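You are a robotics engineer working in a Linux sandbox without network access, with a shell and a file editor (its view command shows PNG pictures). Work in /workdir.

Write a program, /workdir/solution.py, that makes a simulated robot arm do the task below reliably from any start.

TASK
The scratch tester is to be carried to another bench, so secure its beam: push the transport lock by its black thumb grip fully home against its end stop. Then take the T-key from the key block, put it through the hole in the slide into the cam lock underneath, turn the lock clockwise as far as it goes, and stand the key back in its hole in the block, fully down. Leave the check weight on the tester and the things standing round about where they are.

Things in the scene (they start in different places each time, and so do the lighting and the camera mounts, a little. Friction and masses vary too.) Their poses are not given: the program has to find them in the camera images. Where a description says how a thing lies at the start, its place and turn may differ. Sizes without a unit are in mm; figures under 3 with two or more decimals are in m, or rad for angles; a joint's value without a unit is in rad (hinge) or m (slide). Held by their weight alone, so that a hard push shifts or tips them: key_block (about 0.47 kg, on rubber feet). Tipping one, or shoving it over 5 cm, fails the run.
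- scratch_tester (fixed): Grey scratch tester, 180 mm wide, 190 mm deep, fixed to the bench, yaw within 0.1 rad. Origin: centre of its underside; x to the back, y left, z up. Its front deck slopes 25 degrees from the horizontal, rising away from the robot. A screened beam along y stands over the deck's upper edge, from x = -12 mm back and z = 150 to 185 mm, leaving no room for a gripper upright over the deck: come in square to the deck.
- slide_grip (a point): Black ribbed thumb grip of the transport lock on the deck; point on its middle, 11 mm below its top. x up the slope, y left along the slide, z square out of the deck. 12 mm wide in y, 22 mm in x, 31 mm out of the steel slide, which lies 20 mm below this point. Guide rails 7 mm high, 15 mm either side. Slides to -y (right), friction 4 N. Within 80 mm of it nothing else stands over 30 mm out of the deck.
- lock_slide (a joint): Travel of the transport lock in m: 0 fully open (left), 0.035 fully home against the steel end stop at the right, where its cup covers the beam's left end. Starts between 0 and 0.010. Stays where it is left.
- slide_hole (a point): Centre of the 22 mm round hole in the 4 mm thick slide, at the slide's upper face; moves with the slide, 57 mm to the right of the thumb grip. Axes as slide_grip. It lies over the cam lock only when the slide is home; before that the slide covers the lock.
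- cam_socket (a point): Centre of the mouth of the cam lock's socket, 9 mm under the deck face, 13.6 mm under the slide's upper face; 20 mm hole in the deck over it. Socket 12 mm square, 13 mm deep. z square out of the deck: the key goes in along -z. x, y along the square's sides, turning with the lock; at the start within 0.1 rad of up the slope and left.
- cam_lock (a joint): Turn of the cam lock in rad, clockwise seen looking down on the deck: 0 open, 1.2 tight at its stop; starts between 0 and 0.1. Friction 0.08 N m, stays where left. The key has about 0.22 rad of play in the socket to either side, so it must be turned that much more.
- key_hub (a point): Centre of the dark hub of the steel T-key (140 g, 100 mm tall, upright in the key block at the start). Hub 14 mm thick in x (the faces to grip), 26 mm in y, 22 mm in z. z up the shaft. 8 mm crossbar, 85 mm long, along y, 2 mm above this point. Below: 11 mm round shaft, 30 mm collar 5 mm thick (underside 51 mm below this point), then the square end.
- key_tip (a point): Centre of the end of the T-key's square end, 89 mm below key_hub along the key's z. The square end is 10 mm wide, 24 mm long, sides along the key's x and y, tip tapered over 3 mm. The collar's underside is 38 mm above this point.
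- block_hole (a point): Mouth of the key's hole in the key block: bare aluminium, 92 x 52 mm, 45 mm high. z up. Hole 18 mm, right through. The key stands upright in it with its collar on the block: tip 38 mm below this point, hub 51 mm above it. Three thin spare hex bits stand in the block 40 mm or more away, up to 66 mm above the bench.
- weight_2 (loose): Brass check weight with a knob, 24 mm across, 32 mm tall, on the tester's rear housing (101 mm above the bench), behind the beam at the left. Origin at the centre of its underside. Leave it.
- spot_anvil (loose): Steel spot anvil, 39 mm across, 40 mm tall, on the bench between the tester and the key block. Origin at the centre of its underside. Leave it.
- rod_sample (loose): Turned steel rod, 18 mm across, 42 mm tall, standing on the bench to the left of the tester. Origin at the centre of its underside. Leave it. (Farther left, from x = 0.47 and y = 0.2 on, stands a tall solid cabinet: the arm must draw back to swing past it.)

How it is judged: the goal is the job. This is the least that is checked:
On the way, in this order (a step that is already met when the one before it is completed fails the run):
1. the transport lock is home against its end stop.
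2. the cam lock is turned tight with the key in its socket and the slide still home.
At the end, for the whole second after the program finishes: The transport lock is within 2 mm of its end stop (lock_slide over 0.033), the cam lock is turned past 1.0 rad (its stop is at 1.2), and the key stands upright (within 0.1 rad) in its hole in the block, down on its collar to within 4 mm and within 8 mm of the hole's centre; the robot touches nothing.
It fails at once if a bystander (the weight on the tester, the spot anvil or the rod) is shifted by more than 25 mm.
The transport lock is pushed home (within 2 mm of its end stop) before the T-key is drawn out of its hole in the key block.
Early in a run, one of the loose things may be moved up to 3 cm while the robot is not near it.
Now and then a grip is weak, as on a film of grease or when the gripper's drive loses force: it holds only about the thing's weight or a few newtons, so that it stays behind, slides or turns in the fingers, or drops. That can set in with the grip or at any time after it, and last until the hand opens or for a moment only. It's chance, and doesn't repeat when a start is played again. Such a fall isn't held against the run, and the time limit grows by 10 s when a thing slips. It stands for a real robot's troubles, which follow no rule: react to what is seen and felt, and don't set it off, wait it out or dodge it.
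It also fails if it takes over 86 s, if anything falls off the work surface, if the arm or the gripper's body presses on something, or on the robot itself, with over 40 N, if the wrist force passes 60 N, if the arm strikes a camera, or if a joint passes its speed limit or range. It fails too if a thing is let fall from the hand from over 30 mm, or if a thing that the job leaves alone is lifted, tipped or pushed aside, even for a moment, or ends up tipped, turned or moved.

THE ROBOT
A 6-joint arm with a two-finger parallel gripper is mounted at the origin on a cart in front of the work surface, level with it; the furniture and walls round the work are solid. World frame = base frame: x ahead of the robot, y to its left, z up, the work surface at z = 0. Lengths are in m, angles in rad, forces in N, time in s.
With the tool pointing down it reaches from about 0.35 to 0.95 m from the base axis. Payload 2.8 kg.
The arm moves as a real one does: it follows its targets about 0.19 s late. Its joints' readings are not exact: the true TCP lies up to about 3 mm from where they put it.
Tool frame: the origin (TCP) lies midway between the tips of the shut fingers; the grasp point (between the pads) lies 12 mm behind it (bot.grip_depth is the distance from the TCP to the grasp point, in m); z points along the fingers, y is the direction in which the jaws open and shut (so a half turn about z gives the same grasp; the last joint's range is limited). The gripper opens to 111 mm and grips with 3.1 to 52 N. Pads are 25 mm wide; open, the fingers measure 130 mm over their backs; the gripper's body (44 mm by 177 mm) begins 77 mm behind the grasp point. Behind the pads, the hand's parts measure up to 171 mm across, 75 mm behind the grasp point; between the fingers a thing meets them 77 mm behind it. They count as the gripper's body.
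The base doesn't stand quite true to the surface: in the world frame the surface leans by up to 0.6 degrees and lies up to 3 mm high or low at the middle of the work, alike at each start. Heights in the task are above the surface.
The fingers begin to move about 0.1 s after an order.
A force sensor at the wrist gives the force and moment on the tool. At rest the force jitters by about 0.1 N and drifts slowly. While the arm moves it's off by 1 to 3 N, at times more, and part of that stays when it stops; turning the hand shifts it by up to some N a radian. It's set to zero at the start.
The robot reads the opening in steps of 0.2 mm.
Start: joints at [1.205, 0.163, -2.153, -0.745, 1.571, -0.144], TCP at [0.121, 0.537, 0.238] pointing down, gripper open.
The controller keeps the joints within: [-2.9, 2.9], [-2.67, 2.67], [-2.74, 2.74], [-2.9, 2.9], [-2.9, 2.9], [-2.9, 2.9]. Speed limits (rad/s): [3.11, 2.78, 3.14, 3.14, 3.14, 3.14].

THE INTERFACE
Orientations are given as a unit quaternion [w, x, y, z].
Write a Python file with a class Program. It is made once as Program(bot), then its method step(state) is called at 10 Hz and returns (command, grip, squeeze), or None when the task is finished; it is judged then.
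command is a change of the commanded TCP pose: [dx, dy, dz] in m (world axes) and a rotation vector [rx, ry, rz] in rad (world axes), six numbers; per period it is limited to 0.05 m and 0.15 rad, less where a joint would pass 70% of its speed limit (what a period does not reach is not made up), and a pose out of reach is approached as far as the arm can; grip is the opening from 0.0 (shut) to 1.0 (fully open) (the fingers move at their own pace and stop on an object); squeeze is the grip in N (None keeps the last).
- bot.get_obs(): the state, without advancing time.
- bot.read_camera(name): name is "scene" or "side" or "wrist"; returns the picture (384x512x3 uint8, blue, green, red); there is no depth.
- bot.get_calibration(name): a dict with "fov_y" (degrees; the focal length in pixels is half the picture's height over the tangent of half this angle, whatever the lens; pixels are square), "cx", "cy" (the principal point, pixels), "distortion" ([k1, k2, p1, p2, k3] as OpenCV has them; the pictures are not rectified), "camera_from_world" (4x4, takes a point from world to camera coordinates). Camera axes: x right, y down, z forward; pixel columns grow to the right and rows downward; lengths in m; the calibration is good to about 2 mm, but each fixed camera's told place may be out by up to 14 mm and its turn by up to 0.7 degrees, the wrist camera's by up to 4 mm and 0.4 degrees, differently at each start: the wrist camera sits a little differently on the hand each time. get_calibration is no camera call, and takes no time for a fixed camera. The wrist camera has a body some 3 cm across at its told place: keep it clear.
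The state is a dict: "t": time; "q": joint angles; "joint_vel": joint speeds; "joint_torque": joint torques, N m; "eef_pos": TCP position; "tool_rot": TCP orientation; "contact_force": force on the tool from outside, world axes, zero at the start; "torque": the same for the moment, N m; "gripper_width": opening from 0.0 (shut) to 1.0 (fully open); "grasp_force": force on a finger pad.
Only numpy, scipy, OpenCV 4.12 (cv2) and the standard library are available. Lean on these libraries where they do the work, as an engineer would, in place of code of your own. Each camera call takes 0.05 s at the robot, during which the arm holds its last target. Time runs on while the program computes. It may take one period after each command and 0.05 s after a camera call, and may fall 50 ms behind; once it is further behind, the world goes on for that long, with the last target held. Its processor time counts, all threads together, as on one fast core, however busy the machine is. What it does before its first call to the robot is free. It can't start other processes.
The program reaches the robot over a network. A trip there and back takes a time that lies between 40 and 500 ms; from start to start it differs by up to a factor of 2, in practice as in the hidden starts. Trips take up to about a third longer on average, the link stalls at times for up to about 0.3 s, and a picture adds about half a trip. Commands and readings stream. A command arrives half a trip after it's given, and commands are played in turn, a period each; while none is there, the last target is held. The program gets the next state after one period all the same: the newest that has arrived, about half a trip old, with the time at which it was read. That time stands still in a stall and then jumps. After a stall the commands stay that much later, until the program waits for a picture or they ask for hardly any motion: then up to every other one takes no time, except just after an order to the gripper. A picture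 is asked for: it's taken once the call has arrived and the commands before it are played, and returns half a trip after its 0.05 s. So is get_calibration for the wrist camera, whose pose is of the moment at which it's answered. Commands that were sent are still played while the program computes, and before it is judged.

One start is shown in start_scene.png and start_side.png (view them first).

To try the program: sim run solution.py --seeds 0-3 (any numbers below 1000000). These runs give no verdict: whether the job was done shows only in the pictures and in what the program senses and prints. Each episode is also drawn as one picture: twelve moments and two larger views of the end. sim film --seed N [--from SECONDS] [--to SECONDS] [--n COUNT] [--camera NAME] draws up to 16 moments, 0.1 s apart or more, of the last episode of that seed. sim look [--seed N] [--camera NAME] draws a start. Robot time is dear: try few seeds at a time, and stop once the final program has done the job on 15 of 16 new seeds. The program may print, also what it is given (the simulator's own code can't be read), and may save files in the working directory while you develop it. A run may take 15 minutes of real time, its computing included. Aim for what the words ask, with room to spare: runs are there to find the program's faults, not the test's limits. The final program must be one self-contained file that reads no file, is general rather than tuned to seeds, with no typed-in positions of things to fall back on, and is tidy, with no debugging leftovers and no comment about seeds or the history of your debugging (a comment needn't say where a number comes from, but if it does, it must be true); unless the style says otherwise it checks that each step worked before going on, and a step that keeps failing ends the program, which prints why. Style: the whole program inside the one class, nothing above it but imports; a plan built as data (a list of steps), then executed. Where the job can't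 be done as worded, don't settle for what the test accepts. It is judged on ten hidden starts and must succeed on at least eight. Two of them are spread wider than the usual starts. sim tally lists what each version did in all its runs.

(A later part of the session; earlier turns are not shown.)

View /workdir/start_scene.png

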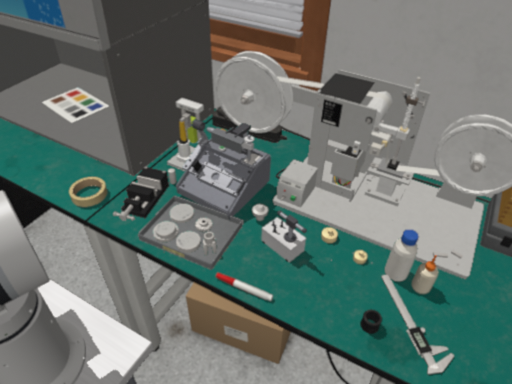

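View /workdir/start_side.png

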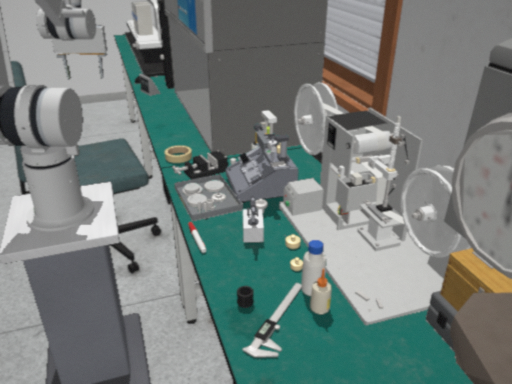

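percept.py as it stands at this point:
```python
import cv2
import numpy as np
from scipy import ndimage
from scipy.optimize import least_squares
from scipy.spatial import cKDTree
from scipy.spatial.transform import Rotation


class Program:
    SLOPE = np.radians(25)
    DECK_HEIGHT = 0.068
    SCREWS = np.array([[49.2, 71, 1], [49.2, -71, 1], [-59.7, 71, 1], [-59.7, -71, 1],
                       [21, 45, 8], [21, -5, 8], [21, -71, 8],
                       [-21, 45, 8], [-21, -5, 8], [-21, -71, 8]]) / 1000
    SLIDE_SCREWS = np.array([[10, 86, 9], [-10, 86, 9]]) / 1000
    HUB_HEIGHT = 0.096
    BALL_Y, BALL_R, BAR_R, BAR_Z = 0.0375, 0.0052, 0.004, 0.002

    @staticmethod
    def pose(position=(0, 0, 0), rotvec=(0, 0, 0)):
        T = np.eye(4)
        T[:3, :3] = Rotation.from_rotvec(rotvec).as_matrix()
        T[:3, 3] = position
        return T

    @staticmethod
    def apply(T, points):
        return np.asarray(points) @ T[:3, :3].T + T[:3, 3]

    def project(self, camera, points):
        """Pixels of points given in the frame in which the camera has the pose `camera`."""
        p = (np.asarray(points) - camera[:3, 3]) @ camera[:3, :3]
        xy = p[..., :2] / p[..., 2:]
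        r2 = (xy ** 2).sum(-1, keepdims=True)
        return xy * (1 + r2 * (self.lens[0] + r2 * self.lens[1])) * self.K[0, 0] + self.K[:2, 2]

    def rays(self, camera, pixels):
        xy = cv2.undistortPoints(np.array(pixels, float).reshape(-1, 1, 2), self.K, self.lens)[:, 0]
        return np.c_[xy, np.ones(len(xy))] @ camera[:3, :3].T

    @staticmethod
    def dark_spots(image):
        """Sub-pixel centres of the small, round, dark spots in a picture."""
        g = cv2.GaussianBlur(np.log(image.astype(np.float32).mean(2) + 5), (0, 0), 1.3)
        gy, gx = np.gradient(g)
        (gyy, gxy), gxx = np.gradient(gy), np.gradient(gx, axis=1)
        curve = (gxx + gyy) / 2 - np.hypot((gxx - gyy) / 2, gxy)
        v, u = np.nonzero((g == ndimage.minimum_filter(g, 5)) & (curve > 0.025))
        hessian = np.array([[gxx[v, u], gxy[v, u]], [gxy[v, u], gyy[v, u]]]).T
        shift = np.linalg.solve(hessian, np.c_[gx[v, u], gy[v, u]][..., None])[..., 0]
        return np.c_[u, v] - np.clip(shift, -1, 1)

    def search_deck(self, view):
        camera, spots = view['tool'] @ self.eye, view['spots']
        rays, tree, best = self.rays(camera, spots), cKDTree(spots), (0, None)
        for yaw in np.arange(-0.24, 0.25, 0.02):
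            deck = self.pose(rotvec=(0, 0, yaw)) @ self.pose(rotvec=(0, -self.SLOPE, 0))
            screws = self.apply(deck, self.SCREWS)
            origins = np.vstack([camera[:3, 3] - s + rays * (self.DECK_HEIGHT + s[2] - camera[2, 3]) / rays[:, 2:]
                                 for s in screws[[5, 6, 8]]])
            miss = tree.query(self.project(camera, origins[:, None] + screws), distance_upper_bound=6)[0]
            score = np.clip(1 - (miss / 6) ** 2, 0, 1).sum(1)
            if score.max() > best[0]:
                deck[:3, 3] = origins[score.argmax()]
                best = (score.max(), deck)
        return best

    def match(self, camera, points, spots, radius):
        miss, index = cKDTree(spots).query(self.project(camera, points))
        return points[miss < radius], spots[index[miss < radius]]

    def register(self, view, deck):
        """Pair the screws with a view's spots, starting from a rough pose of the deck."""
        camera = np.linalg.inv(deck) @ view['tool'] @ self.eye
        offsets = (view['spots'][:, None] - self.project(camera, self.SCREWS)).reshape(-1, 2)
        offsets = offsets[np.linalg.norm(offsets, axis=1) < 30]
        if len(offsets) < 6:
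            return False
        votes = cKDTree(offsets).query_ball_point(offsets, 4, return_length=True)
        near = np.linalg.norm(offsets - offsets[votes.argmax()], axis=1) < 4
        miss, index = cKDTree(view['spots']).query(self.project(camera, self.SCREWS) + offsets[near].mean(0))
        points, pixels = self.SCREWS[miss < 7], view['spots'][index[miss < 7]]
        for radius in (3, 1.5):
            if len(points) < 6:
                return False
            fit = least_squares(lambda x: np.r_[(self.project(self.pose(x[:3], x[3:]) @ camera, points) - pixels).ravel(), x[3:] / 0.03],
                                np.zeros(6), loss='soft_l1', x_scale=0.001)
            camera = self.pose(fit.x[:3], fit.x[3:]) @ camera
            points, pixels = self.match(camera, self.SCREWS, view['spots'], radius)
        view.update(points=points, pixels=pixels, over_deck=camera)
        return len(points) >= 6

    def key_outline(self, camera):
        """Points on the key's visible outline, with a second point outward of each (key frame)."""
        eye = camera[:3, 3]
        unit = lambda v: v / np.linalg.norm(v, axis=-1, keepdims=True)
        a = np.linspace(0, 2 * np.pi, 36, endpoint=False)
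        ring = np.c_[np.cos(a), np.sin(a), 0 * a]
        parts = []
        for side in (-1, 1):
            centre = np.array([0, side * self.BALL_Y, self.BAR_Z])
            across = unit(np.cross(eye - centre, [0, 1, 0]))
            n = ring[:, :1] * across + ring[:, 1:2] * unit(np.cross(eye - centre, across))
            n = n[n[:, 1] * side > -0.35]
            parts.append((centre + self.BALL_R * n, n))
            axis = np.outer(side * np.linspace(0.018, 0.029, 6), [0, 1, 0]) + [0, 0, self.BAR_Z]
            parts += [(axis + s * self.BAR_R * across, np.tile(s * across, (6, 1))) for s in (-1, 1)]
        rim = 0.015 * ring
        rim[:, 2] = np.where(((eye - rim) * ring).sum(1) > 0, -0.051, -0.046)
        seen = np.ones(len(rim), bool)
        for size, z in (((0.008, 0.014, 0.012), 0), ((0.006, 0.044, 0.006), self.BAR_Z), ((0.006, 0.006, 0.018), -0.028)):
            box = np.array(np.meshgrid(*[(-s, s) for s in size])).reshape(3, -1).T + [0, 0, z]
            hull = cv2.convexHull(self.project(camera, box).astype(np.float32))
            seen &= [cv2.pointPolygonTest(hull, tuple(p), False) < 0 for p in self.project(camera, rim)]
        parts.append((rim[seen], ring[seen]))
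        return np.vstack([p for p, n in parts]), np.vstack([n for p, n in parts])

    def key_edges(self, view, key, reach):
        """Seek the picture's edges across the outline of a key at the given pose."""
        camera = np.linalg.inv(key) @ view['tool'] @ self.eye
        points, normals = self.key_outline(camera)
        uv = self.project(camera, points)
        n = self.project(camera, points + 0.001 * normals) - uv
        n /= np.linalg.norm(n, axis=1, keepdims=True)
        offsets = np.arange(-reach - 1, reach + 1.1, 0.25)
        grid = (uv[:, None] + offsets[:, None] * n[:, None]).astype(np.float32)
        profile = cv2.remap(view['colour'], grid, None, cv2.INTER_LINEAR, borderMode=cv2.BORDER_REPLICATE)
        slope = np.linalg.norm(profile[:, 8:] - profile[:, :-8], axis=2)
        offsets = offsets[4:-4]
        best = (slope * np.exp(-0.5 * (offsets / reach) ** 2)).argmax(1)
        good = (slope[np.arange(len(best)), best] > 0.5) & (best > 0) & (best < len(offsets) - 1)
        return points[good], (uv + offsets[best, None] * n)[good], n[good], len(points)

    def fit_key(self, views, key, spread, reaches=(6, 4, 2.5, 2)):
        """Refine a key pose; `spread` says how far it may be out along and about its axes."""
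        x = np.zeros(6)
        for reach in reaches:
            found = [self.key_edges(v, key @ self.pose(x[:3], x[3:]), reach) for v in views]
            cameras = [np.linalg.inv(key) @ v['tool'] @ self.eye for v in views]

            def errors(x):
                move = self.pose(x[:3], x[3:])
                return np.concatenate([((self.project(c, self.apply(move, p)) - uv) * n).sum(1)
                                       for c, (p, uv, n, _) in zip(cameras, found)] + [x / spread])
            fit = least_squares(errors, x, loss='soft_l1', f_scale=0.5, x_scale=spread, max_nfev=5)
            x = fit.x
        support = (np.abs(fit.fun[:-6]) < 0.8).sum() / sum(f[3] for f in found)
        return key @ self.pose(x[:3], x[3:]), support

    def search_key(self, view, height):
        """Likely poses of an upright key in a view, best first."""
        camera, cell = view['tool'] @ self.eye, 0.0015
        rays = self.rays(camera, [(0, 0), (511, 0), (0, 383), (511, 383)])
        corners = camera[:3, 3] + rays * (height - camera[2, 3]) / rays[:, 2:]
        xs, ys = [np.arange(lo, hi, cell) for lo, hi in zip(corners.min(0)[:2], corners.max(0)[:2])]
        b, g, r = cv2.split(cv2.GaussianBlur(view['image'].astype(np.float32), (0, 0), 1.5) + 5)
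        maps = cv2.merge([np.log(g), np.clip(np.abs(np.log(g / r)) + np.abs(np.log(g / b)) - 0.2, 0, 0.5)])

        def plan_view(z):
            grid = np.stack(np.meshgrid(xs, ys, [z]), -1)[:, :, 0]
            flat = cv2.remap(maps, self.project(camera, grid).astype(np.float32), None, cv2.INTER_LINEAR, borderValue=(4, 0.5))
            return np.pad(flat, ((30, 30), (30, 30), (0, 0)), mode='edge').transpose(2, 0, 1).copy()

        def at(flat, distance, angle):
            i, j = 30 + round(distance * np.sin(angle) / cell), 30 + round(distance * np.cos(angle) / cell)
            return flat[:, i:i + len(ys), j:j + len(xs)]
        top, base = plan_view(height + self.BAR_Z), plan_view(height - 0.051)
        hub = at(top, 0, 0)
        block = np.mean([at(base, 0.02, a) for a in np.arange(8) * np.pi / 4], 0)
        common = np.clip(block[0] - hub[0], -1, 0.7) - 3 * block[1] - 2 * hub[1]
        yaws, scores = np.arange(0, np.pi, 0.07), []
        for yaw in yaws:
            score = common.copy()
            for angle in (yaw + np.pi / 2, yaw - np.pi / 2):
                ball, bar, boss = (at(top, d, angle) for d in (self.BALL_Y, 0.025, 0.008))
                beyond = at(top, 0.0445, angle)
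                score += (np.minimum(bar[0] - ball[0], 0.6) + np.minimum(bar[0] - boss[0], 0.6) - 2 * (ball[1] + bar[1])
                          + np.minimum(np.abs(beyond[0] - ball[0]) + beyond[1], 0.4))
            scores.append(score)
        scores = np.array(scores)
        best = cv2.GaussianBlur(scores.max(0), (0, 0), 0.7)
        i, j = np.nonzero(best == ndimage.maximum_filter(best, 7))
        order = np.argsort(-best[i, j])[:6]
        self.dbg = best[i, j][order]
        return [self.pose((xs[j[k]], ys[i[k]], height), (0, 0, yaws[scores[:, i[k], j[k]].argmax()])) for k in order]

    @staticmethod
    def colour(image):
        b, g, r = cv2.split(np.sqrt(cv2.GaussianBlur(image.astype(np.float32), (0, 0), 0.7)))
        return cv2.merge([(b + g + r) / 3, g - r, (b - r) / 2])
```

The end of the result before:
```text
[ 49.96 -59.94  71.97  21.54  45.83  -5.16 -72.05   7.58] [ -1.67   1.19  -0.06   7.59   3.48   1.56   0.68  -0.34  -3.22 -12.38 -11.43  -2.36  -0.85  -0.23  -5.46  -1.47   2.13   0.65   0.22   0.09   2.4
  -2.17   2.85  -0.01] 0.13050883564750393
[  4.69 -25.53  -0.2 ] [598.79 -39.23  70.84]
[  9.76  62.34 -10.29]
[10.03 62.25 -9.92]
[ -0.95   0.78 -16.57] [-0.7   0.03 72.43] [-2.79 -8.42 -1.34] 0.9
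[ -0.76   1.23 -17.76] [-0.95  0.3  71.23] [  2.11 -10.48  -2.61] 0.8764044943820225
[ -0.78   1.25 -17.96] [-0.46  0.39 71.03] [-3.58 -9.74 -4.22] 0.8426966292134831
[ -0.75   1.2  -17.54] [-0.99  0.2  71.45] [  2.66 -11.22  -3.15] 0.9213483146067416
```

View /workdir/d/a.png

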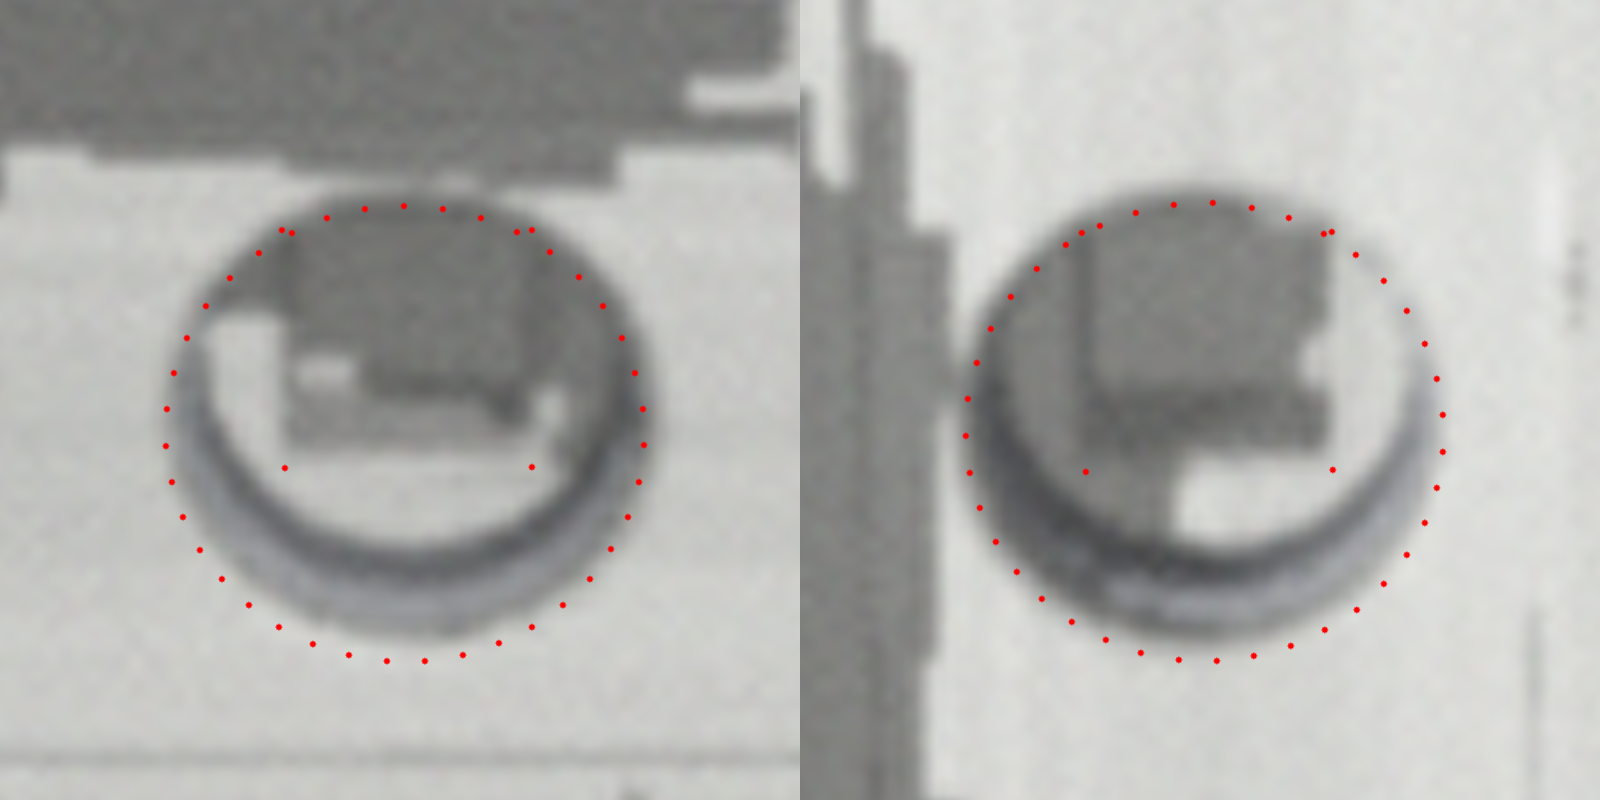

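```bash
cd /workdir; cat > solution.py <<'E'
import cv2
import numpy as np
from scipy import ndimage
from scipy.optimize import least_squares
from scipy.spatial import cKDTree
from scipy.spatial.transform import Rotation


class Program:
    """Secures the scratch tester's beam: slide home, cam lock tight, T-key back in its block.

    The wrist camera finds the deck by its screws and the key by its outline; views of the deck
    with the hand turned different ways also correct the camera's mount. The plan is a list of
    steps, each a generator of commands that checks its own result. When a step fails, the plan
    is built again from what is then known. Poses are 4x4 matrices; units are m, rad, N and s.
    """

    class Failure(Exception):
        """A step did not do what it should."""

    TRIES = 4

    # Deck frame: on the deck's face midway across it, under the slide's centre line; x up the
    # slope, y left, z out of the deck. Parts of the slide are given with the slide home.
    SLOPE = np.radians(25)
    DECK_HEIGHT = 0.067
    SCREWS = np.array([[50, 72, 3.3], [50, -72, 3.3], [-60, 72, 3.3], [-60, -72, 3.3],
                       [21.5, 46, 9.9], [21.5, -5, 9.9], [21.5, -72, 9.9],
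                       [-21.5, 46, 9.9], [-21.5, -5, 9.9], [-21.5, -72, 9.9]]) / 1000
    SLIDE_SCREWS = np.array([[10, 62, 11.3], [-10, 62, 11.3]]) / 1000
    THUMB_Y = 0.027
    SOCKET = np.array([0, -0.030, -0.009])
    SOCKET_DEPTH = 0.013
    TIGHT_TURN = 1.42                       # the lock's travel plus the key's play

    # Key frame: at the hub, y along the crossbar, z up the shaft.
    TIP = np.array([0, 0, -0.089])
    HUB_HEIGHT = 0.096                      # above the bench, standing in the block
    HOLE_DEPTH = 0.038                      # of the tip in the block
    BALL_Y, BALL_R, BAR_R, BAR_Z = 0.0375, 0.0052, 0.004, 0.002

    # Gripper.
    OPENING = 0.111
    AJAR = 0.45
    SQUEEZE = 50
    HUB_INSET = 0.020                       # of the hub behind the finger tips

    def __init__(self, bot):
        self.bot = bot
        self.state = bot.get_obs()
        self.target = self.tool()
        self.grip, self.squeeze = 1.0, self.SQUEEZE
        calibration = bot.get_calibration('wrist')
        focal = 192 / np.tan(np.radians(calibration['fov_y']) / 2)
        self.K = np.array([[focal, 0, calibration['cx']], [0, focal, calibration['cy']], [0, 0, 1]])
        self.lens = np.array(calibration['distortion'], float)
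        self.told_eye = np.linalg.inv(calibration['camera_from_world'] @ self.target)
        self.eye = self.told_eye            # camera in the tool frame
        self.grasp = self.hand((0, 0, -self.HUB_INSET), -np.pi / 2)     # tool in the key frame

        self.deck, self.deck_views = None, []
        self.slide_gap = None               # how far the slide is from home
        self.slide_home = self.locked = False
        self.key_is = 'unseen'
        self.key = None                     # key in the world, as last seen
        self.held = None                    # key in the tool frame
        self.stand = None                   # key in the world, standing in its block
        self.misses = 0
        self.script = self.execute()

    def step(self, state):
        self.state = state
        return next(self.script, None)

    # ------------------------------------------------------------------ plan

    def build_plan(self):
        """The steps that remain, from what is known of the slide, the lock and the key."""
        plan = []
        if self.deck is None:
            plan += [self.find_tester]
        if not self.slide_home:
            plan += [self.push_slide]
        plan += {'unseen': [self.find_key],
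                 'slipping': [self.stow_key],
                 'loose in socket': [self.regrip_key]}.get(self.key_is, [])
        job = [self.take_key, self.insert_key, self.turn_lock, self.withdraw_key, self.stow_key]
        if self.key_is in ('held in socket', 'loose in socket'):
            return plan + job[3 if self.locked else 2:]
        if self.key_is == 'held':
            return plan + job[4 if self.locked else 1:]
        return plan + ([] if self.locked else job)

    def execute(self):
        failures = {}
        plan = self.build_plan()
        while plan:
            action = plan.pop(0)
            name = action.__name__.replace('_', ' ')
            try:
                yield from action()
                print(f"{self.state['t']:.1f} s: {name}: done")
            except self.Failure as failure:
                print(f"{self.state['t']:.1f} s: {name}: {failure}")
                failures[name] = failures.get(name, 0) + 1
                if failures[name] >= self.TRIES:
                    print(f"Giving up: '{name}' failed {self.TRIES} times.")
                    return
                plan = self.build_plan()
        print('The beam is secured and the key is back in its block.')

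    def require(self, condition, reason):
        if not condition:
            raise self.Failure(reason)

    # ----------------------------------------------------------------- steps

    def find_tester(self):
        """Swing past the cabinet, drawn back, and look over the bench in front for the deck."""
        self.grip = 1.0
        square = self.pose(rotvec=(0, -self.SLOPE, 0)) @ self.hand(yaw=-np.pi / 2)
        for y in (-0.07, -0.13, -0.01):
            via = [(0.33, 0.15, 0.45)] if self.target[1, 3] > 0.2 else []
            yield from self.move(self.pose((0.50, y, 0.26)) @ square, via, speed=0.3)
            view = yield from self.look()
            deck = self.search_deck(view)
            if deck is not None and self.register(view, deck) and len(view['points']) >= 8:
                self.deck = deck
                self.update_deck(view)
                return
        raise self.Failure("the deck's screws are not in sight")

    def push_slide(self):
        """Push the thumb grip with the shut fingers until the end stop is felt, then look."""
        self.grip = 0.0
        yield from self.move(self.deck @ self.hand((-0.01, 0.03, 0.075)))
        yield from self.look_at_deck()
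        self.require(self.slide_gap is not None, 'the slide is not in sight')
        flush = self.THUMB_Y + 0.014        # finger tips' centre against the grip, slide home
        start = flush + self.slide_gap + 0.009
        yield from self.move(self.deck @ self.hand((0, start, 0.020)), [self.apply(self.deck, (0, start, 0.07))], speed=0.08)
        rest = yield from self.tare()
        right = -self.deck[:3, 1]
        stopped = (yield from self.press(right, start - flush - 0.003, 0.025, 12, rest)) or \
                  (yield from self.press(right, 0.012, 0.008, 10, rest))
        clear = self.pose(-0.006 * right) @ self.tool()
        yield from self.move(clear, speed=0.05, limit=45)
        yield from self.move(clear @ self.pose((0, 0, -0.04)), speed=0.15)
        self.grip = self.AJAR
        yield from self.move(self.deck @ self.hand((0, self.SOCKET[1], 0.09), -np.pi / 2))
        yield from self.look_at_deck()
        self.require(stopped, 'no end stop was felt')
        self.require(self.slide_gap is None or self.slide_gap < 0.0015, 'the slide is not home')
        self.slide_home = True

    def find_key(self):
        """Look over the bench to the right of the tester for the key standing in its block."""
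        self.grip = self.AJAR
        for x, y in ((0.50, -0.33), (0.46, -0.43), (0.50, -0.24)):
            yield from self.move(self.hand((x, y, 0.25), -np.pi / 2), [self.back_off(0.1)], speed=0.3)
            view = yield from self.look()
            key, support = self.best_key(view, self.search_key(view), (0.005, 0.005, 0.003, 0.01, 0.01, 0.1))
            if support > 0.65:
                self.key, self.key_is = self.facing(key, (0, -1, 0)), 'in block'
                return
        raise self.Failure('the key is not in sight')

    def take_key(self):
        """Look at the key from close by, grip its hub and draw it out of the block."""
        self.grip = self.AJAR
        yield from self.move(self.pose((0, 0, 0.045)) @ self.upright(self.key) @ self.grasp, speed=0.2)
        view = yield from self.look()
        guesses = [self.key] + self.search_key(view)[:2]
        key, support = self.best_key(view, guesses, (0.005, 0.005, 0.004, 0.01, 0.01, 0.1))
        self.key_is = 'unseen'
        self.require(support > 0.6, 'the key is not where it was seen')
        self.stand = self.upright(self.facing(key, self.target[:3, 0]))
        yield from self.move(self.stand @ self.grasp, speed=0.08)
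        yield from self.close_on_hub()
        yield from self.move(self.pose((0, 0, self.HOLE_DEPTH + 0.012)) @ self.target, speed=0.08)
        yield from self.check_key()

    def insert_key(self):
        """Carry the key over the socket, sight both in one picture and feel the key down."""
        yield from self.carry(self.key_at_socket(0.026, -0.05))
        view = yield from self.check_key()
        if self.register(view, self.deck):
            self.update_deck(view)
        if self.slide_gap is not None and self.slide_gap > 0.003:
            self.slide_home, self.key_is = False, 'slipping'
            raise self.Failure('the slide has moved off its stop')
        angle = 2.1 * self.misses
        aside = self.pose(0.002 * min(self.misses, 1) * np.array([np.cos(angle), np.sin(angle), 0]))
        yield from self.move(self.key_at_socket(0.006, -0.05) @ aside @ np.linalg.inv(self.held), speed=0.04)
        rest = yield from self.tare()
        yield from self.press(-self.deck[:3, 2], self.SOCKET_DEPTH + 0.011, 0.011, 6, rest, give=True)
        yield from self.move(self.pose(0.001 * self.deck[:3, 2]) @ self.eased(), limit=45)
        view = yield from self.look()
        self.measure_held(view)
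        if self.held is None or self.depth_in_socket(self.key) < 0.008:
            self.misses += 1
            yield from self.move(self.pose(0.03 * self.deck[:3, 2]) @ self.target, speed=0.06)
            yield from self.check_key()
            raise self.Failure('the key did not enter the socket')
        self.key_is = 'held in socket'

    def turn_lock(self):
        """Turn the key clockwise about the socket's axis until the lock's stop is felt."""
        axis = self.deck[:3, 2]
        rest = yield from self.tare()
        turned, peak = self.turn_of(self.tool() @ self.held), 0.0
        while peak < 0.35 and turned < self.TIGHT_TURN + 0.25:
            angle = 0.07 if turned < self.TIGHT_TURN - 0.15 else 0.015
            turned += angle
            load = self.wrench() - rest
            yield self.send(self.pose(self.giving(load[:3])) @ self.spun(-angle))
            peak = (self.wrench() - rest)[3:] @ axis
        yield from self.move(self.spun(0.03), limit=45)
        view = yield from self.look()
        self.measure_held(view)
        self.key_is = 'loose in socket'
        self.require(self.held is not None, 'the key has left the fingers')
        self.require(self.depth_in_socket(self.key) > 0.005, 'the key has ridden out of the socket')
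        self.require(self.turn_of(self.key) > self.TIGHT_TURN - 0.12, 'the lock is not turned all the way')
        self.require(peak >= 0.35, "the lock's stop was not felt")
        self.locked, self.key_is = True, 'held in socket'

    def withdraw_key(self):
        """Turn the key back to the middle of its play and draw it out."""
        yield from self.move(self.spun(self.turn_of(self.tool() @ self.held) - (self.TIGHT_TURN - 0.2)), rate=0.5)
        yield from self.move(self.pose(0.042 * self.deck[:3, 2]) @ self.target, speed=0.06)
        yield from self.check_key()

    def regrip_key(self):
        raise self.Failure('not implemented')
        yield

    def stow_key(self):
        """Stand the key in its hole, down on its collar, let go and see that it stands."""
        above = self.pose((0, 0, self.HOLE_DEPTH + 0.012)) @ self.stand
        yield from self.carry(above)
        self.measure_held((yield from self.look()))
        self.require(self.held is not None, 'the key has left the fingers')
        yield from self.move(self.pose((0, 0, -0.006)) @ above @ np.linalg.inv(self.held), speed=0.05)
        rest = yield from self.tare()
        down = np.array([0, 0, -1.0])
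        if not (yield from self.press(down, self.HOLE_DEPTH + 0.002, 0.022, 5, rest, give=True)):
            yield from self.press(down, 0.009, 0.008, 4, rest, give=True)
        yield from self.move(self.eased(), limit=45)
        if (self.tool() @ self.held)[2, 3] > self.stand[2, 3] + 0.006:
            yield from self.move(above @ np.linalg.inv(self.held), speed=0.05)
            raise self.Failure('the key did not enter its hole')
        yield from self.release()
        yield from self.move(self.target @ self.pose((0, 0, -0.045)), speed=0.12)
        view = yield from self.look()
        self.key, support = self.best_key(view, [self.stand], (0.004, 0.004, 0.004, 0.05, 0.05, 0.1))
        self.require(support > 0.5 and np.linalg.norm(self.key[:3, 3] - self.stand[:3, 3]) < 0.006,
                     'the key is not standing in its hole')
        self.key_is = 'in block'

    # ------------------------------------------------------ handling the key

    def close_on_hub(self):
        yield from self.wait(2)
        self.grip, self.squeeze = 0.0, self.SQUEEZE
        yield from self.wait_for_fingers()
        self.held = np.linalg.inv(self.grasp)
        if not self.hub_in_fingers():
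            yield from self.release()
            raise self.Failure('the fingers did not close on the hub')

    def release(self):
        self.grip, self.held, self.key_is = self.AJAR, None, 'unseen'
        yield from self.wait_for_fingers()

    def hub_in_fingers(self):
        return 0.012 < self.state['gripper_width'] * self.OPENING < 0.016

    def check_key(self):
        """Look at the key in the hand, and fail if it is gone or has slipped."""
        view = yield from self.look()
        self.measure_held(view)
        self.key_is = 'unseen'
        self.require(self.held is not None, 'the key has left the fingers')
        slip = self.held @ self.grasp
        self.key_is = 'slipping'
        self.require(np.linalg.norm(self.held[:3, 3] + (0, 0, self.HUB_INSET)) < 0.007 and slip[2, 2] > np.cos(0.12),
                     'the key has slipped in the fingers')
        self.key_is = 'held'
        return view

    def carry(self, key):
        """Take the key to a pose, in an arc over the things on the bench."""
        goal = key @ np.linalg.inv(self.held)
        far = np.linalg.norm(goal[:2, 3] - self.target[:2, 3]) > 0.06
        via = [self.back_off(0.07), self.apply(goal, (0, 0, -0.07))] if far else []
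        yield from self.move(goal, via, speed=0.18)

    def key_at_socket(self, height, yaw):
        """The key square to the deck, its tip `height` above the socket's mouth."""
        return self.deck @ self.pose(self.SOCKET - self.TIP + (0, 0, height), (0, 0, yaw + np.pi / 2))

    def depth_in_socket(self, key):
        return self.SOCKET[2] - self.apply(np.linalg.inv(self.deck) @ key, self.TIP)[2]

    def turn_of(self, key):
        """How far the crossbar is turned clockwise from up the slope."""
        bar = -self.deck[:3, :3].T @ key[:3, 1]
        return -np.arctan2(bar[1], bar[0])

    def spun(self, angle):
        """The target turned about the deck's normal through the key's tip."""
        tip = self.apply(self.target @ self.held, self.TIP)
        return self.pose(tip, angle * self.deck[:3, 2]) @ self.pose(-tip) @ self.target

    def facing(self, key, direction):
        """Of the key's two like poses, the one whose grasp has the camera toward `direction`."""
        return key if key[:3, 1] @ direction < 0 else key @ self.pose(rotvec=(0, 0, np.pi))

    def upright(self, key):
        return self.pose(key[:3, 3], (0, 0, np.arctan2(key[1, 0], key[0, 0])))

    # ---------------------------------------------------------------- motion

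    @staticmethod
    def pose(position=(0, 0, 0), rotvec=(0, 0, 0)):
        T = np.eye(4)
        T[:3, :3] = Rotation.from_rotvec(rotvec).as_matrix()
        T[:3, 3] = position
        return T

    @staticmethod
    def apply(T, points):
        return np.asarray(points) @ T[:3, :3].T + T[:3, 3]

    @staticmethod
    def rotation_between(A, B):
        return Rotation.from_matrix(B[:3, :3] @ A[:3, :3].T).as_rotvec()

    def hand(self, position=(0, 0, 0), yaw=0.0):
        """The tool pointing along -z, its camera side toward `yaw`."""
        return self.pose(position, (0, 0, yaw)) @ np.diag([1.0, -1, -1, 1])

    def tool(self):
        return self.pose(self.state['eef_pos'], Rotation.from_quat(self.state['tool_rot'], scalar_first=True).as_rotvec())

    def wrench(self):
        return np.r_[self.state['contact_force'], self.state['torque']]

    def back_off(self, distance):
        return self.apply(self.target, (0, 0, -distance))

    def eased(self):
        """The target brought back to where the tool is, which takes the load off a contact."""
        return self.pose(self.state['eef_pos'] - self.target[:3, 3]) @ self.target

    def send(self, T):
        command = np.r_[T[:3, 3] - self.target[:3, 3], self.rotation_between(self.target, T)]
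        self.target = T
        return command, self.grip, self.squeeze

    def wait(self, periods):
        for _ in range(periods):
            yield self.send(self.target)

    def wait_for_fingers(self):
        """Wait until the fingers have moved and come to rest."""
        first = self.state['gripper_width']
        for _ in range(16):
            width, time = self.state['gripper_width'], self.state['t']
            yield from self.wait(1)
            if self.state['t'] > time and abs(width - first) > 0.02 and abs(self.state['gripper_width'] - width) < 0.004:
                return

    def settle(self):
        yield from self.wait(3)
        for _ in range(10):
            if np.abs(self.state['joint_vel']).max() < 0.02:
                return
            yield from self.wait(1)

    def tare(self):
        yield from self.settle()
        return self.wrench()

    def move(self, goal, via=(), speed=0.2, rate=0.9, limit=25):
        """Go smoothly to a pose along a Bezier curve; back away and fail on meeting something."""
        start = self.target
        controls = np.array([start[:3, 3], *via, goal[:3, 3]])
        turn = self.rotation_between(start, goal)
        length = np.linalg.norm(np.diff(controls, axis=0), axis=1).sum()
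        periods = int(np.ceil(10 * max(length / speed, np.linalg.norm(turn) / rate, 1.8 * np.sqrt(length))))
        trail = [start]
        for u in np.linspace(0, 1, periods + 2)[1:]:
            u = u * u * (3 - 2 * u)
            points = controls
            while len(points) > 1:
                points = (1 - u) * points[:-1] + u * points[1:]
            T = self.pose(rotvec=u * turn) @ start
            T[:3, 3] = points[0]
            yield self.send(T)
            if np.linalg.norm(self.state['contact_force']) > limit:
                for T in trail[:-9:-1]:
                    yield self.send(T)
                raise self.Failure('the hand met something on its way')
            trail.append(T)

    @staticmethod
    def giving(force):
        """A small step that gives way to a force."""
        size = np.linalg.norm(force)
        return force / max(size, 1e-6) * np.clip((size - 2) * 4e-5, 0, 0.0006)

    def press(self, direction, travel, speed, force, rest, give=False):
        """Advance until resisted by `force` (True) or until `travel` is used up (False)."""
        periods = int(np.ceil(10 * travel / speed))
        time = None
        while periods > 0:
            load = (self.wrench() - rest)[:3]
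            if -load @ direction > force:
                return True
            shift = np.zeros(3)
            if self.state['t'] != time:     # stand still while the link stalls
                shift = direction * speed / 10 + give * self.giving(load - direction * (load @ direction))
                periods -= 1
            time = self.state['t']
            yield self.send(self.pose(shift) @ self.target)
        return False

    # ---------------------------------------------------------------- camera

    def look(self):
        """A wrist picture with the arm at rest, and the tool's pose at that moment."""
        yield from self.settle()
        image = self.bot.read_camera('wrist')
        self.state = self.bot.get_obs()
        b, g, r = cv2.split(np.sqrt(cv2.GaussianBlur(image.astype(np.float32), (0, 0), 0.7)))
        return {'image': image, 'tool': self.tool(), 'spots': self.dark_spots(image),
                'colour': cv2.merge([(b + g + r) / 3, g - r, (b - r) / 2])}

    def project(self, camera, points):
        """Pixels of points given in the frame in which the camera has the pose `camera`."""
        p = (np.asarray(points) - camera[:3, 3]) @ camera[:3, :3]
        xy = p[..., :2] / p[..., 2:]
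        r2 = (xy ** 2).sum(-1, keepdims=True)
        return xy * (1 + r2 * (self.lens[0] + r2 * self.lens[1])) * self.K[0, 0] + self.K[:2, 2]

    def rays(self, camera, pixels):
        xy = cv2.undistortPoints(np.array(pixels, float).reshape(-1, 1, 2), self.K, self.lens)[:, 0]
        return np.c_[xy, np.ones(len(xy))] @ camera[:3, :3].T

    # ------------------------------------------------------- seeing the deck

    @staticmethod
    def dark_spots(image):
        """Sub-pixel centres of the small, round, dark spots in a picture."""
        g = cv2.GaussianBlur(np.log(image.astype(np.float32).mean(2) + 5), (0, 0), 1.3)
        gy, gx = np.gradient(g)
        (gyy, gxy), gxx = np.gradient(gy), np.gradient(gx, axis=1)
        curve = (gxx + gyy) / 2 - np.hypot((gxx - gyy) / 2, gxy)
        v, u = np.nonzero((g == ndimage.minimum_filter(g, 5)) & (curve > 0.02))
        hessian = np.array([[gxx[v, u], gxy[v, u]], [gxy[v, u], gyy[v, u]]]).T
        shift = np.linalg.solve(hessian, np.c_[gx[v, u], gy[v, u]][..., None])[..., 0]
        return np.c_[u, v] - np.clip(shift, -1, 1)

    def search_deck(self, view):
        """The rough pose of the deck that puts most of its screws on dark spots."""
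        camera, spots = view['tool'] @ self.eye, view['spots']
        if len(spots) < len(self.SCREWS):
            return None
        rays, tree = self.rays(camera, spots), cKDTree(spots)
        best, best_score = None, 0
        for yaw in np.arange(-0.24, 0.25, 0.02):
            deck = self.pose(rotvec=(0, 0, yaw)) @ self.pose(rotvec=(0, -self.SLOPE, 0))
            screws = self.apply(deck, self.SCREWS)
            origins = np.vstack([camera[:3, 3] - s + rays * (self.DECK_HEIGHT + s[2] - camera[2, 3]) / rays[:, 2:]
                                 for s in screws[[5, 6, 8]]])
            miss = tree.query(self.project(camera, origins[:, None] + screws), distance_upper_bound=6)[0]
            score = np.clip(1 - (miss / 6) ** 2, 0, 1).sum(1)
            if score.max() > best_score:
                deck[:3, 3] = origins[score.argmax()]
                best, best_score = deck, score.max()
        return best

    def register(self, view, deck):
        """Pair the screws with a view's spots, from a rough pose of the deck; True if enough fit."""
        camera, spots = np.linalg.inv(deck) @ view['tool'] @ self.eye, view['spots']
        offsets = (spots[:, None] - self.project(camera, self.SCREWS)).reshape(-1, 2)
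        offsets = offsets[np.linalg.norm(offsets, axis=1) < 30]
        if len(offsets) < 5:
            return False
        votes = cKDTree(offsets).query_ball_point(offsets, 4, return_length=True)
        shift = offsets[np.linalg.norm(offsets - offsets[votes.argmax()], axis=1) < 4].mean(0)
        for radius in (7, 3, 1.5):
            miss, index = cKDTree(spots).query(self.project(camera, self.SCREWS) + shift)
            points, pixels, shift = self.SCREWS[miss < radius], spots[index[miss < radius]], 0
            if len(points) < 5:
                return False

            def errors(x):
                return np.r_[(self.project(self.pose(x[:3], x[3:]) @ camera, points) - pixels).ravel(), x[3:] / 0.01]
            x = least_squares(errors, np.zeros(6), loss='soft_l1', x_scale=0.001).x
            camera = self.pose(x[:3], x[3:]) @ camera
        view.update(points=points, pixels=pixels, camera=camera)
        return True

    def update_deck(self, view):
        """Fit the deck's pose and the camera's mount to the views so far, and read the slide."""
        self.deck_views.append(view)

        def unpack(x):
            return self.told_eye @ self.pose(x[:3], x[3:6]), self.deck @ self.pose(x[6:9], x[9:])

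        def errors(x):
            eye, deck = unpack(x)
            lean = Rotation.from_matrix(deck[:3, :3]).as_euler('ZYX')[1:] + (self.SLOPE, 0)
            pixels = [self.project(np.linalg.inv(deck) @ v['tool'] @ eye, v['points']) - v['pixels'] for v in self.deck_views]
            return np.r_[np.vstack(pixels).ravel() / 0.4, x[:3] / 0.0025, x[3:6] / 0.004, lean / 0.006]
        self.eye, self.deck = unpack(least_squares(errors, np.zeros(12), loss='soft_l1', x_scale=0.001).x)

        gaps = np.arange(-0.003, 0.040, 0.0001)
        screws = self.project(view['camera'], self.SLIDE_SCREWS + gaps[:, None, None] * (0, 1, 0))
        miss = np.linalg.norm(cKDTree(view['spots']).query(screws)[0], axis=1)
        self.slide_gap = gaps[miss.argmin()] if miss.min() < 3 else None

    def look_at_deck(self):
        view = yield from self.look()
        self.require(self.register(view, self.deck), "the deck's screws are not in sight")
        self.update_deck(view)

    # -------------------------------------------------------- seeing the key

    def key_outline(self, camera):
        """Points on the outline of the balls, crossbar and collar, with normals (key frame)."""
        def unit(v):
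            return v / np.linalg.norm(v)
        eye = camera[:3, 3]
        a = np.linspace(0, 2 * np.pi, 36, endpoint=False)
        ring = np.c_[np.cos(a), np.sin(a), 0 * a]
        parts = []
        for side in (-1, 1):
            centre = np.array([0, side * self.BALL_Y, self.BAR_Z])
            across = unit(np.cross(eye - centre, (0, 1, 0)))
            normals = ring[:, :1] * across + ring[:, 1:2] * unit(np.cross(eye - centre, across))
            normals = normals[normals[:, 1] * side > -0.35]
            parts.append((centre + self.BALL_R * normals, normals))
            axis = np.outer(side * np.linspace(0.018, 0.029, 6), (0, 1, 0)) + (0, 0, self.BAR_Z)
            parts += [(axis + s * self.BAR_R * across, np.tile(s * across, (6, 1))) for s in (-1, 1)]
        rim = 0.015 * ring
        rim[:, 2] = np.where(((eye - rim) * ring).sum(1) > 0, -0.051, -0.046)
        pixels, seen = self.project(camera, rim), np.ones(len(rim), bool)
        hub, crossbar, shaft = ((0.008, 0.014, 0.012), 0), ((0.006, 0.044, 0.006), self.BAR_Z), ((0.006, 0.006, 0.018), -0.028)
        for size, z in (hub, crossbar, shaft):
            box = np.array(np.meshgrid(*[(-s, s) for s in size])).reshape(3, -1).T + (0, 0, z)
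            hull = cv2.convexHull(self.project(camera, box).astype(np.float32))
            seen &= [cv2.pointPolygonTest(hull, tuple(p), False) < 0 for p in pixels]
        parts.append((rim[seen], ring[seen]))
        return np.vstack([p for p, _ in parts]), np.vstack([n for _, n in parts])

    def key_edges(self, view, camera, reach):
        """Seek the picture's edges within `reach` pixels across the key's outline."""
        points, normals = self.key_outline(camera)
        pixels = self.project(camera, points)
        across = self.project(camera, points + 0.001 * normals) - pixels
        across /= np.linalg.norm(across, axis=1, keepdims=True)
        offsets = np.arange(-reach - 1, reach + 1.1, 0.25)
        grid = (pixels[:, None] + offsets[:, None] * across[:, None]).astype(np.float32)
        profile = cv2.remap(view['colour'], grid, None, cv2.INTER_LINEAR, borderMode=cv2.BORDER_REPLICATE)
        slope, offsets = np.linalg.norm(profile[:, 8:] - profile[:, :-8], axis=2), offsets[4:-4]
        best = (slope * np.exp(-0.5 * (offsets / reach) ** 2)).argmax(1)
        found = (slope[np.arange(len(best)), best] > 0.5) & (best > 0) & (best < len(offsets) - 1)
        return points[found], (pixels + offsets[best, None] * across)[found], across[found], len(points)

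    def fit_key(self, view, key, spread):
        """Refine a key pose that may be out by `spread` along and about its axes.

        Returns the pose and the share of its outline that lies on edges in the picture."""
        camera, x = np.linalg.inv(key) @ view['tool'] @ self.eye, np.zeros(6)
        for reach in (6, 4, 2.5, 2):
            points, edges, across, total = self.key_edges(view, np.linalg.inv(self.pose(x[:3], x[3:])) @ camera, reach)

            def errors(x):
                pixels = self.project(camera, self.apply(self.pose(x[:3], x[3:]), points))
                return np.r_[((pixels - edges) * across).sum(1), 0.5 * x / spread]
            fit = least_squares(errors, x, loss='soft_l1', f_scale=0.5, x_scale=spread, max_nfev=5)
            x = fit.x
        return key @ self.pose(x[:3], x[3:]), (np.abs(fit.fun[:-6]) < 0.8).sum() / total

    def best_key(self, view, guesses, spread):
        return max((self.fit_key(view, key, np.array(spread)) for key in guesses), key=lambda fit: fit[1])

    def search_key(self, view):
        """Likely poses of a key standing in its block: dark balls and hub, brighter bar and block."""
        camera, cell, height = view['tool'] @ self.eye, 0.0015, self.HUB_HEIGHT
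        rays = self.rays(camera, [(0, 0), (511, 0), (0, 383), (511, 383)])
        corners = camera[:3, 3] + rays * (height - camera[2, 3]) / rays[:, 2:]
        xs, ys = [np.arange(low, high, cell) for low, high in zip(corners.min(0)[:2], corners.max(0)[:2])]
        b, g, r = cv2.split(cv2.GaussianBlur(view['image'].astype(np.float32), (0, 0), 1.5) + 5)
        tint = np.clip(np.abs(np.log(g / r)) + np.abs(np.log(g / b)) - 0.2, 0, 0.5)
        light_and_tint = cv2.merge([np.log(g), tint])

        def plan_view(z):
            grid = self.project(camera, np.stack(np.meshgrid(xs, ys, [z]), -1)[:, :, 0]).astype(np.float32)
            flat = cv2.remap(light_and_tint, grid, None, cv2.INTER_LINEAR, borderValue=(4, 0.5))
            return np.pad(flat, ((30, 30), (30, 30), (0, 0)), mode='edge').transpose(2, 0, 1).copy()

        def at(flat, distance, angle):
            i, j = 30 + round(distance * np.sin(angle) / cell), 30 + round(distance * np.cos(angle) / cell)
            return flat[:, i:i + len(ys), j:j + len(xs)]
        top, base = plan_view(height + self.BAR_Z), plan_view(height - 0.051)
        hub = at(top, 0, 0)
        block = np.mean([at(base, 0.02, angle) for angle in np.arange(8) * np.pi / 4], 0)
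        yaws = np.arange(0, np.pi, 0.07)
        scores = np.tile(np.clip(block[0] - hub[0], -1, 0.7) - 3 * block[1] - 2 * hub[1], (len(yaws), 1, 1))
        for score, yaw in zip(scores, yaws):
            for angle in (yaw + np.pi / 2, yaw - np.pi / 2):
                boss, bar, ball, beyond = (at(top, d, angle) for d in (0.008, 0.025, self.BALL_Y, 0.0445))
                score += np.minimum(bar[0] - ball[0], 0.6) + np.minimum(bar[0] - boss[0], 0.6)
                score += np.minimum(np.abs(beyond[0] - ball[0]) + beyond[1], 0.4) - 2 * (ball[1] + bar[1])
        best = cv2.GaussianBlur(scores.max(0), (0, 0), 0.7)
        peaks = np.argwhere(best == ndimage.maximum_filter(best, 7))
        peaks = peaks[np.argsort(-best[tuple(peaks.T)])[:6]]
        return [self.pose((xs[j], ys[i], height), (0, 0, yaws[scores[:, i, j].argmax()])) for i, j in peaks]

    def measure_held(self, view):
        """Measure how the key lies in the fingers; `held` becomes None if it is not there."""
        if not self.hub_in_fingers():
            self.held = None
            return
        self.key, support = self.best_key(view, [view['tool'] @ self.held], (0.001, 0.004, 0.004, 0.1, 0.01, 0.01))
        self.held = np.linalg.inv(view['tool']) @ self.key if support > 0.55 else None
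E
cat > dev_tail.py <<'E'


import pickle as _pk, os as _os
np.set_printoptions(precision=3,suppress=True,linewidth=160)
_Base=Program
class Program(_Base):
    def __init__(s,bot):
        s.log=[];s.pics=[];super().__init__(bot);s.tag='%d'%(s.K[0,2]*1000)
    def dump(s):
        _pk.dump(dict(log=s.log,pics=s.pics,K=s.K,lens=s.lens,eye=s.eye,told=s.told_eye,deck=s.deck,stand=s.stand),open('d/run_%s.pkl'%s.tag,'wb'))
    def step(s,st):
        r=super().step(st); s.log.append((st,s.target.copy(),s.grip,s.key_is))
        if r is None or len(s.log)%100==0: s.dump()
        if r is None: print('tag',s.tag,'deck',s.deck[:3,3],'stand',None if s.stand is None else (s.stand[:3,3],round(np.arctan2(s.stand[1,0],s.stand[0,0]),2)))
        return r
    def look(s):
        v=yield from super().look(); s.pics.append(dict(image=v['image'],tool=v['tool'],t=s.state['t'],eye=s.eye,held=s.held,state=s.state)); return v
    def update_deck(s,v):
        super().update_deck(v); print('   deck n',len(v['points']),'gap',None if s.slide_gap is None else round(s.slide_gap*1000,1),s.deck[:3,3]*1000,'eye',(s.eye-s.told_eye)[:3,3]*1000)
    def best_key(s,v,g,sp):
        k,sup=super().best_key(v,g,sp);s.sup=sup
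        if s.held is None: print('   key pic',len(s.pics)-1,k[:3,3]*1000,'sup %.2f'%sup)
        return k,sup
    def measure_held(s,v):
        super().measure_held(v)
        if s.held is None: print('   held pic',len(s.pics)-1,'NONE',s.state['gripper_width'],s.sup)
        else: print('   held pic',len(s.pics)-1,'hub',(s.held[:3,3]*1000).round(1),'tip',(s.apply(s.held,s.TIP)*1000).round(1),'sup %.2f'%s.sup,'gf %.0f'%s.state['grasp_force'],'depth %.1f turn %.2f'%(s.depth_in_socket(s.key)*1000,s.turn_of(s.key)))
E
cat > go.sh <<'E'
cat solution.py dev_tail.py $2 > dev.py; sim run dev.py --seeds $1
E
sh go.sh 2
```

```text
seed 2: ran (35.24 s, 0.33 s of it while the program computed)
  peaks (forces smoothed over 0.04 s; joint_speed as a share of its limit): {'wrist_N': 19.03, 'joint_speed': 0.5}
  printed:
       deck n 10 gap 27.9 [597.545 -33.266  59.938] eye [-0.  0. -0.]
    4.1 s: find tester: done
       deck n 10 gap 28.4 [598.288 -35.049  62.095] eye [ 1.301 -1.006 -0.011]
       deck n 8 gap 0.8 [599.439 -34.985  61.657] eye [ 3.256 -0.104  1.147]
    14.1 s: push slide: done
       key pic 3 [ 457.068 -380.663   93.998] sup 0.92
    16.3 s: find key: done
       key pic 4 [ 457.318 -380.406   96.075] sup 0.93
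       held pic 5 hub [ -0.9   0.6 -17.4] tip [-2.3 -0.1 71.6] sup 0.77 gf 50 depth -48.1 turn 1.52
    21.2 s: take key: done
       held pic 6 hub [ -1.1   0.5 -15.8] tip [-1.8  0.1 73.2] sup 0.66 gf 50 depth -25.6 turn 0.05
       deck n 9 gap 0.3 [599.35  -34.824  61.899] eye [ 3.181 -0.421  0.887]
       held pic 7 hub [ -1.6   0.3 -14.5] tip [-4.1  0.1 74.4] sup 0.62 gf 50 depth 17.0 turn 0.05
    28.5 s: insert key: done
       held pic 8 hub [ -0.9   0.5 -17.4] tip [-3.6  0.  71.5] sup 0.67 gf 50 depth 11.4 turn 1.66
    33.9 s: turn lock: the lock's stop was not felt
    33.9 s: regrip key: not implemented
    33.9 s: regrip key: not implemented
    33.9 s: regrip key: not implemented
    33.9 s: regrip key: not implemented
    Giving up: 'regrip key' failed 4 times.
    tag 253562 deck [ 0.599 -0.035  0.062] stand (array([ 0.457, -0.38 ,  0.096]), np.float64(-0.02))
seed 2 drawn, picture: /workdir/pics/film_4_2.png
1 run
```

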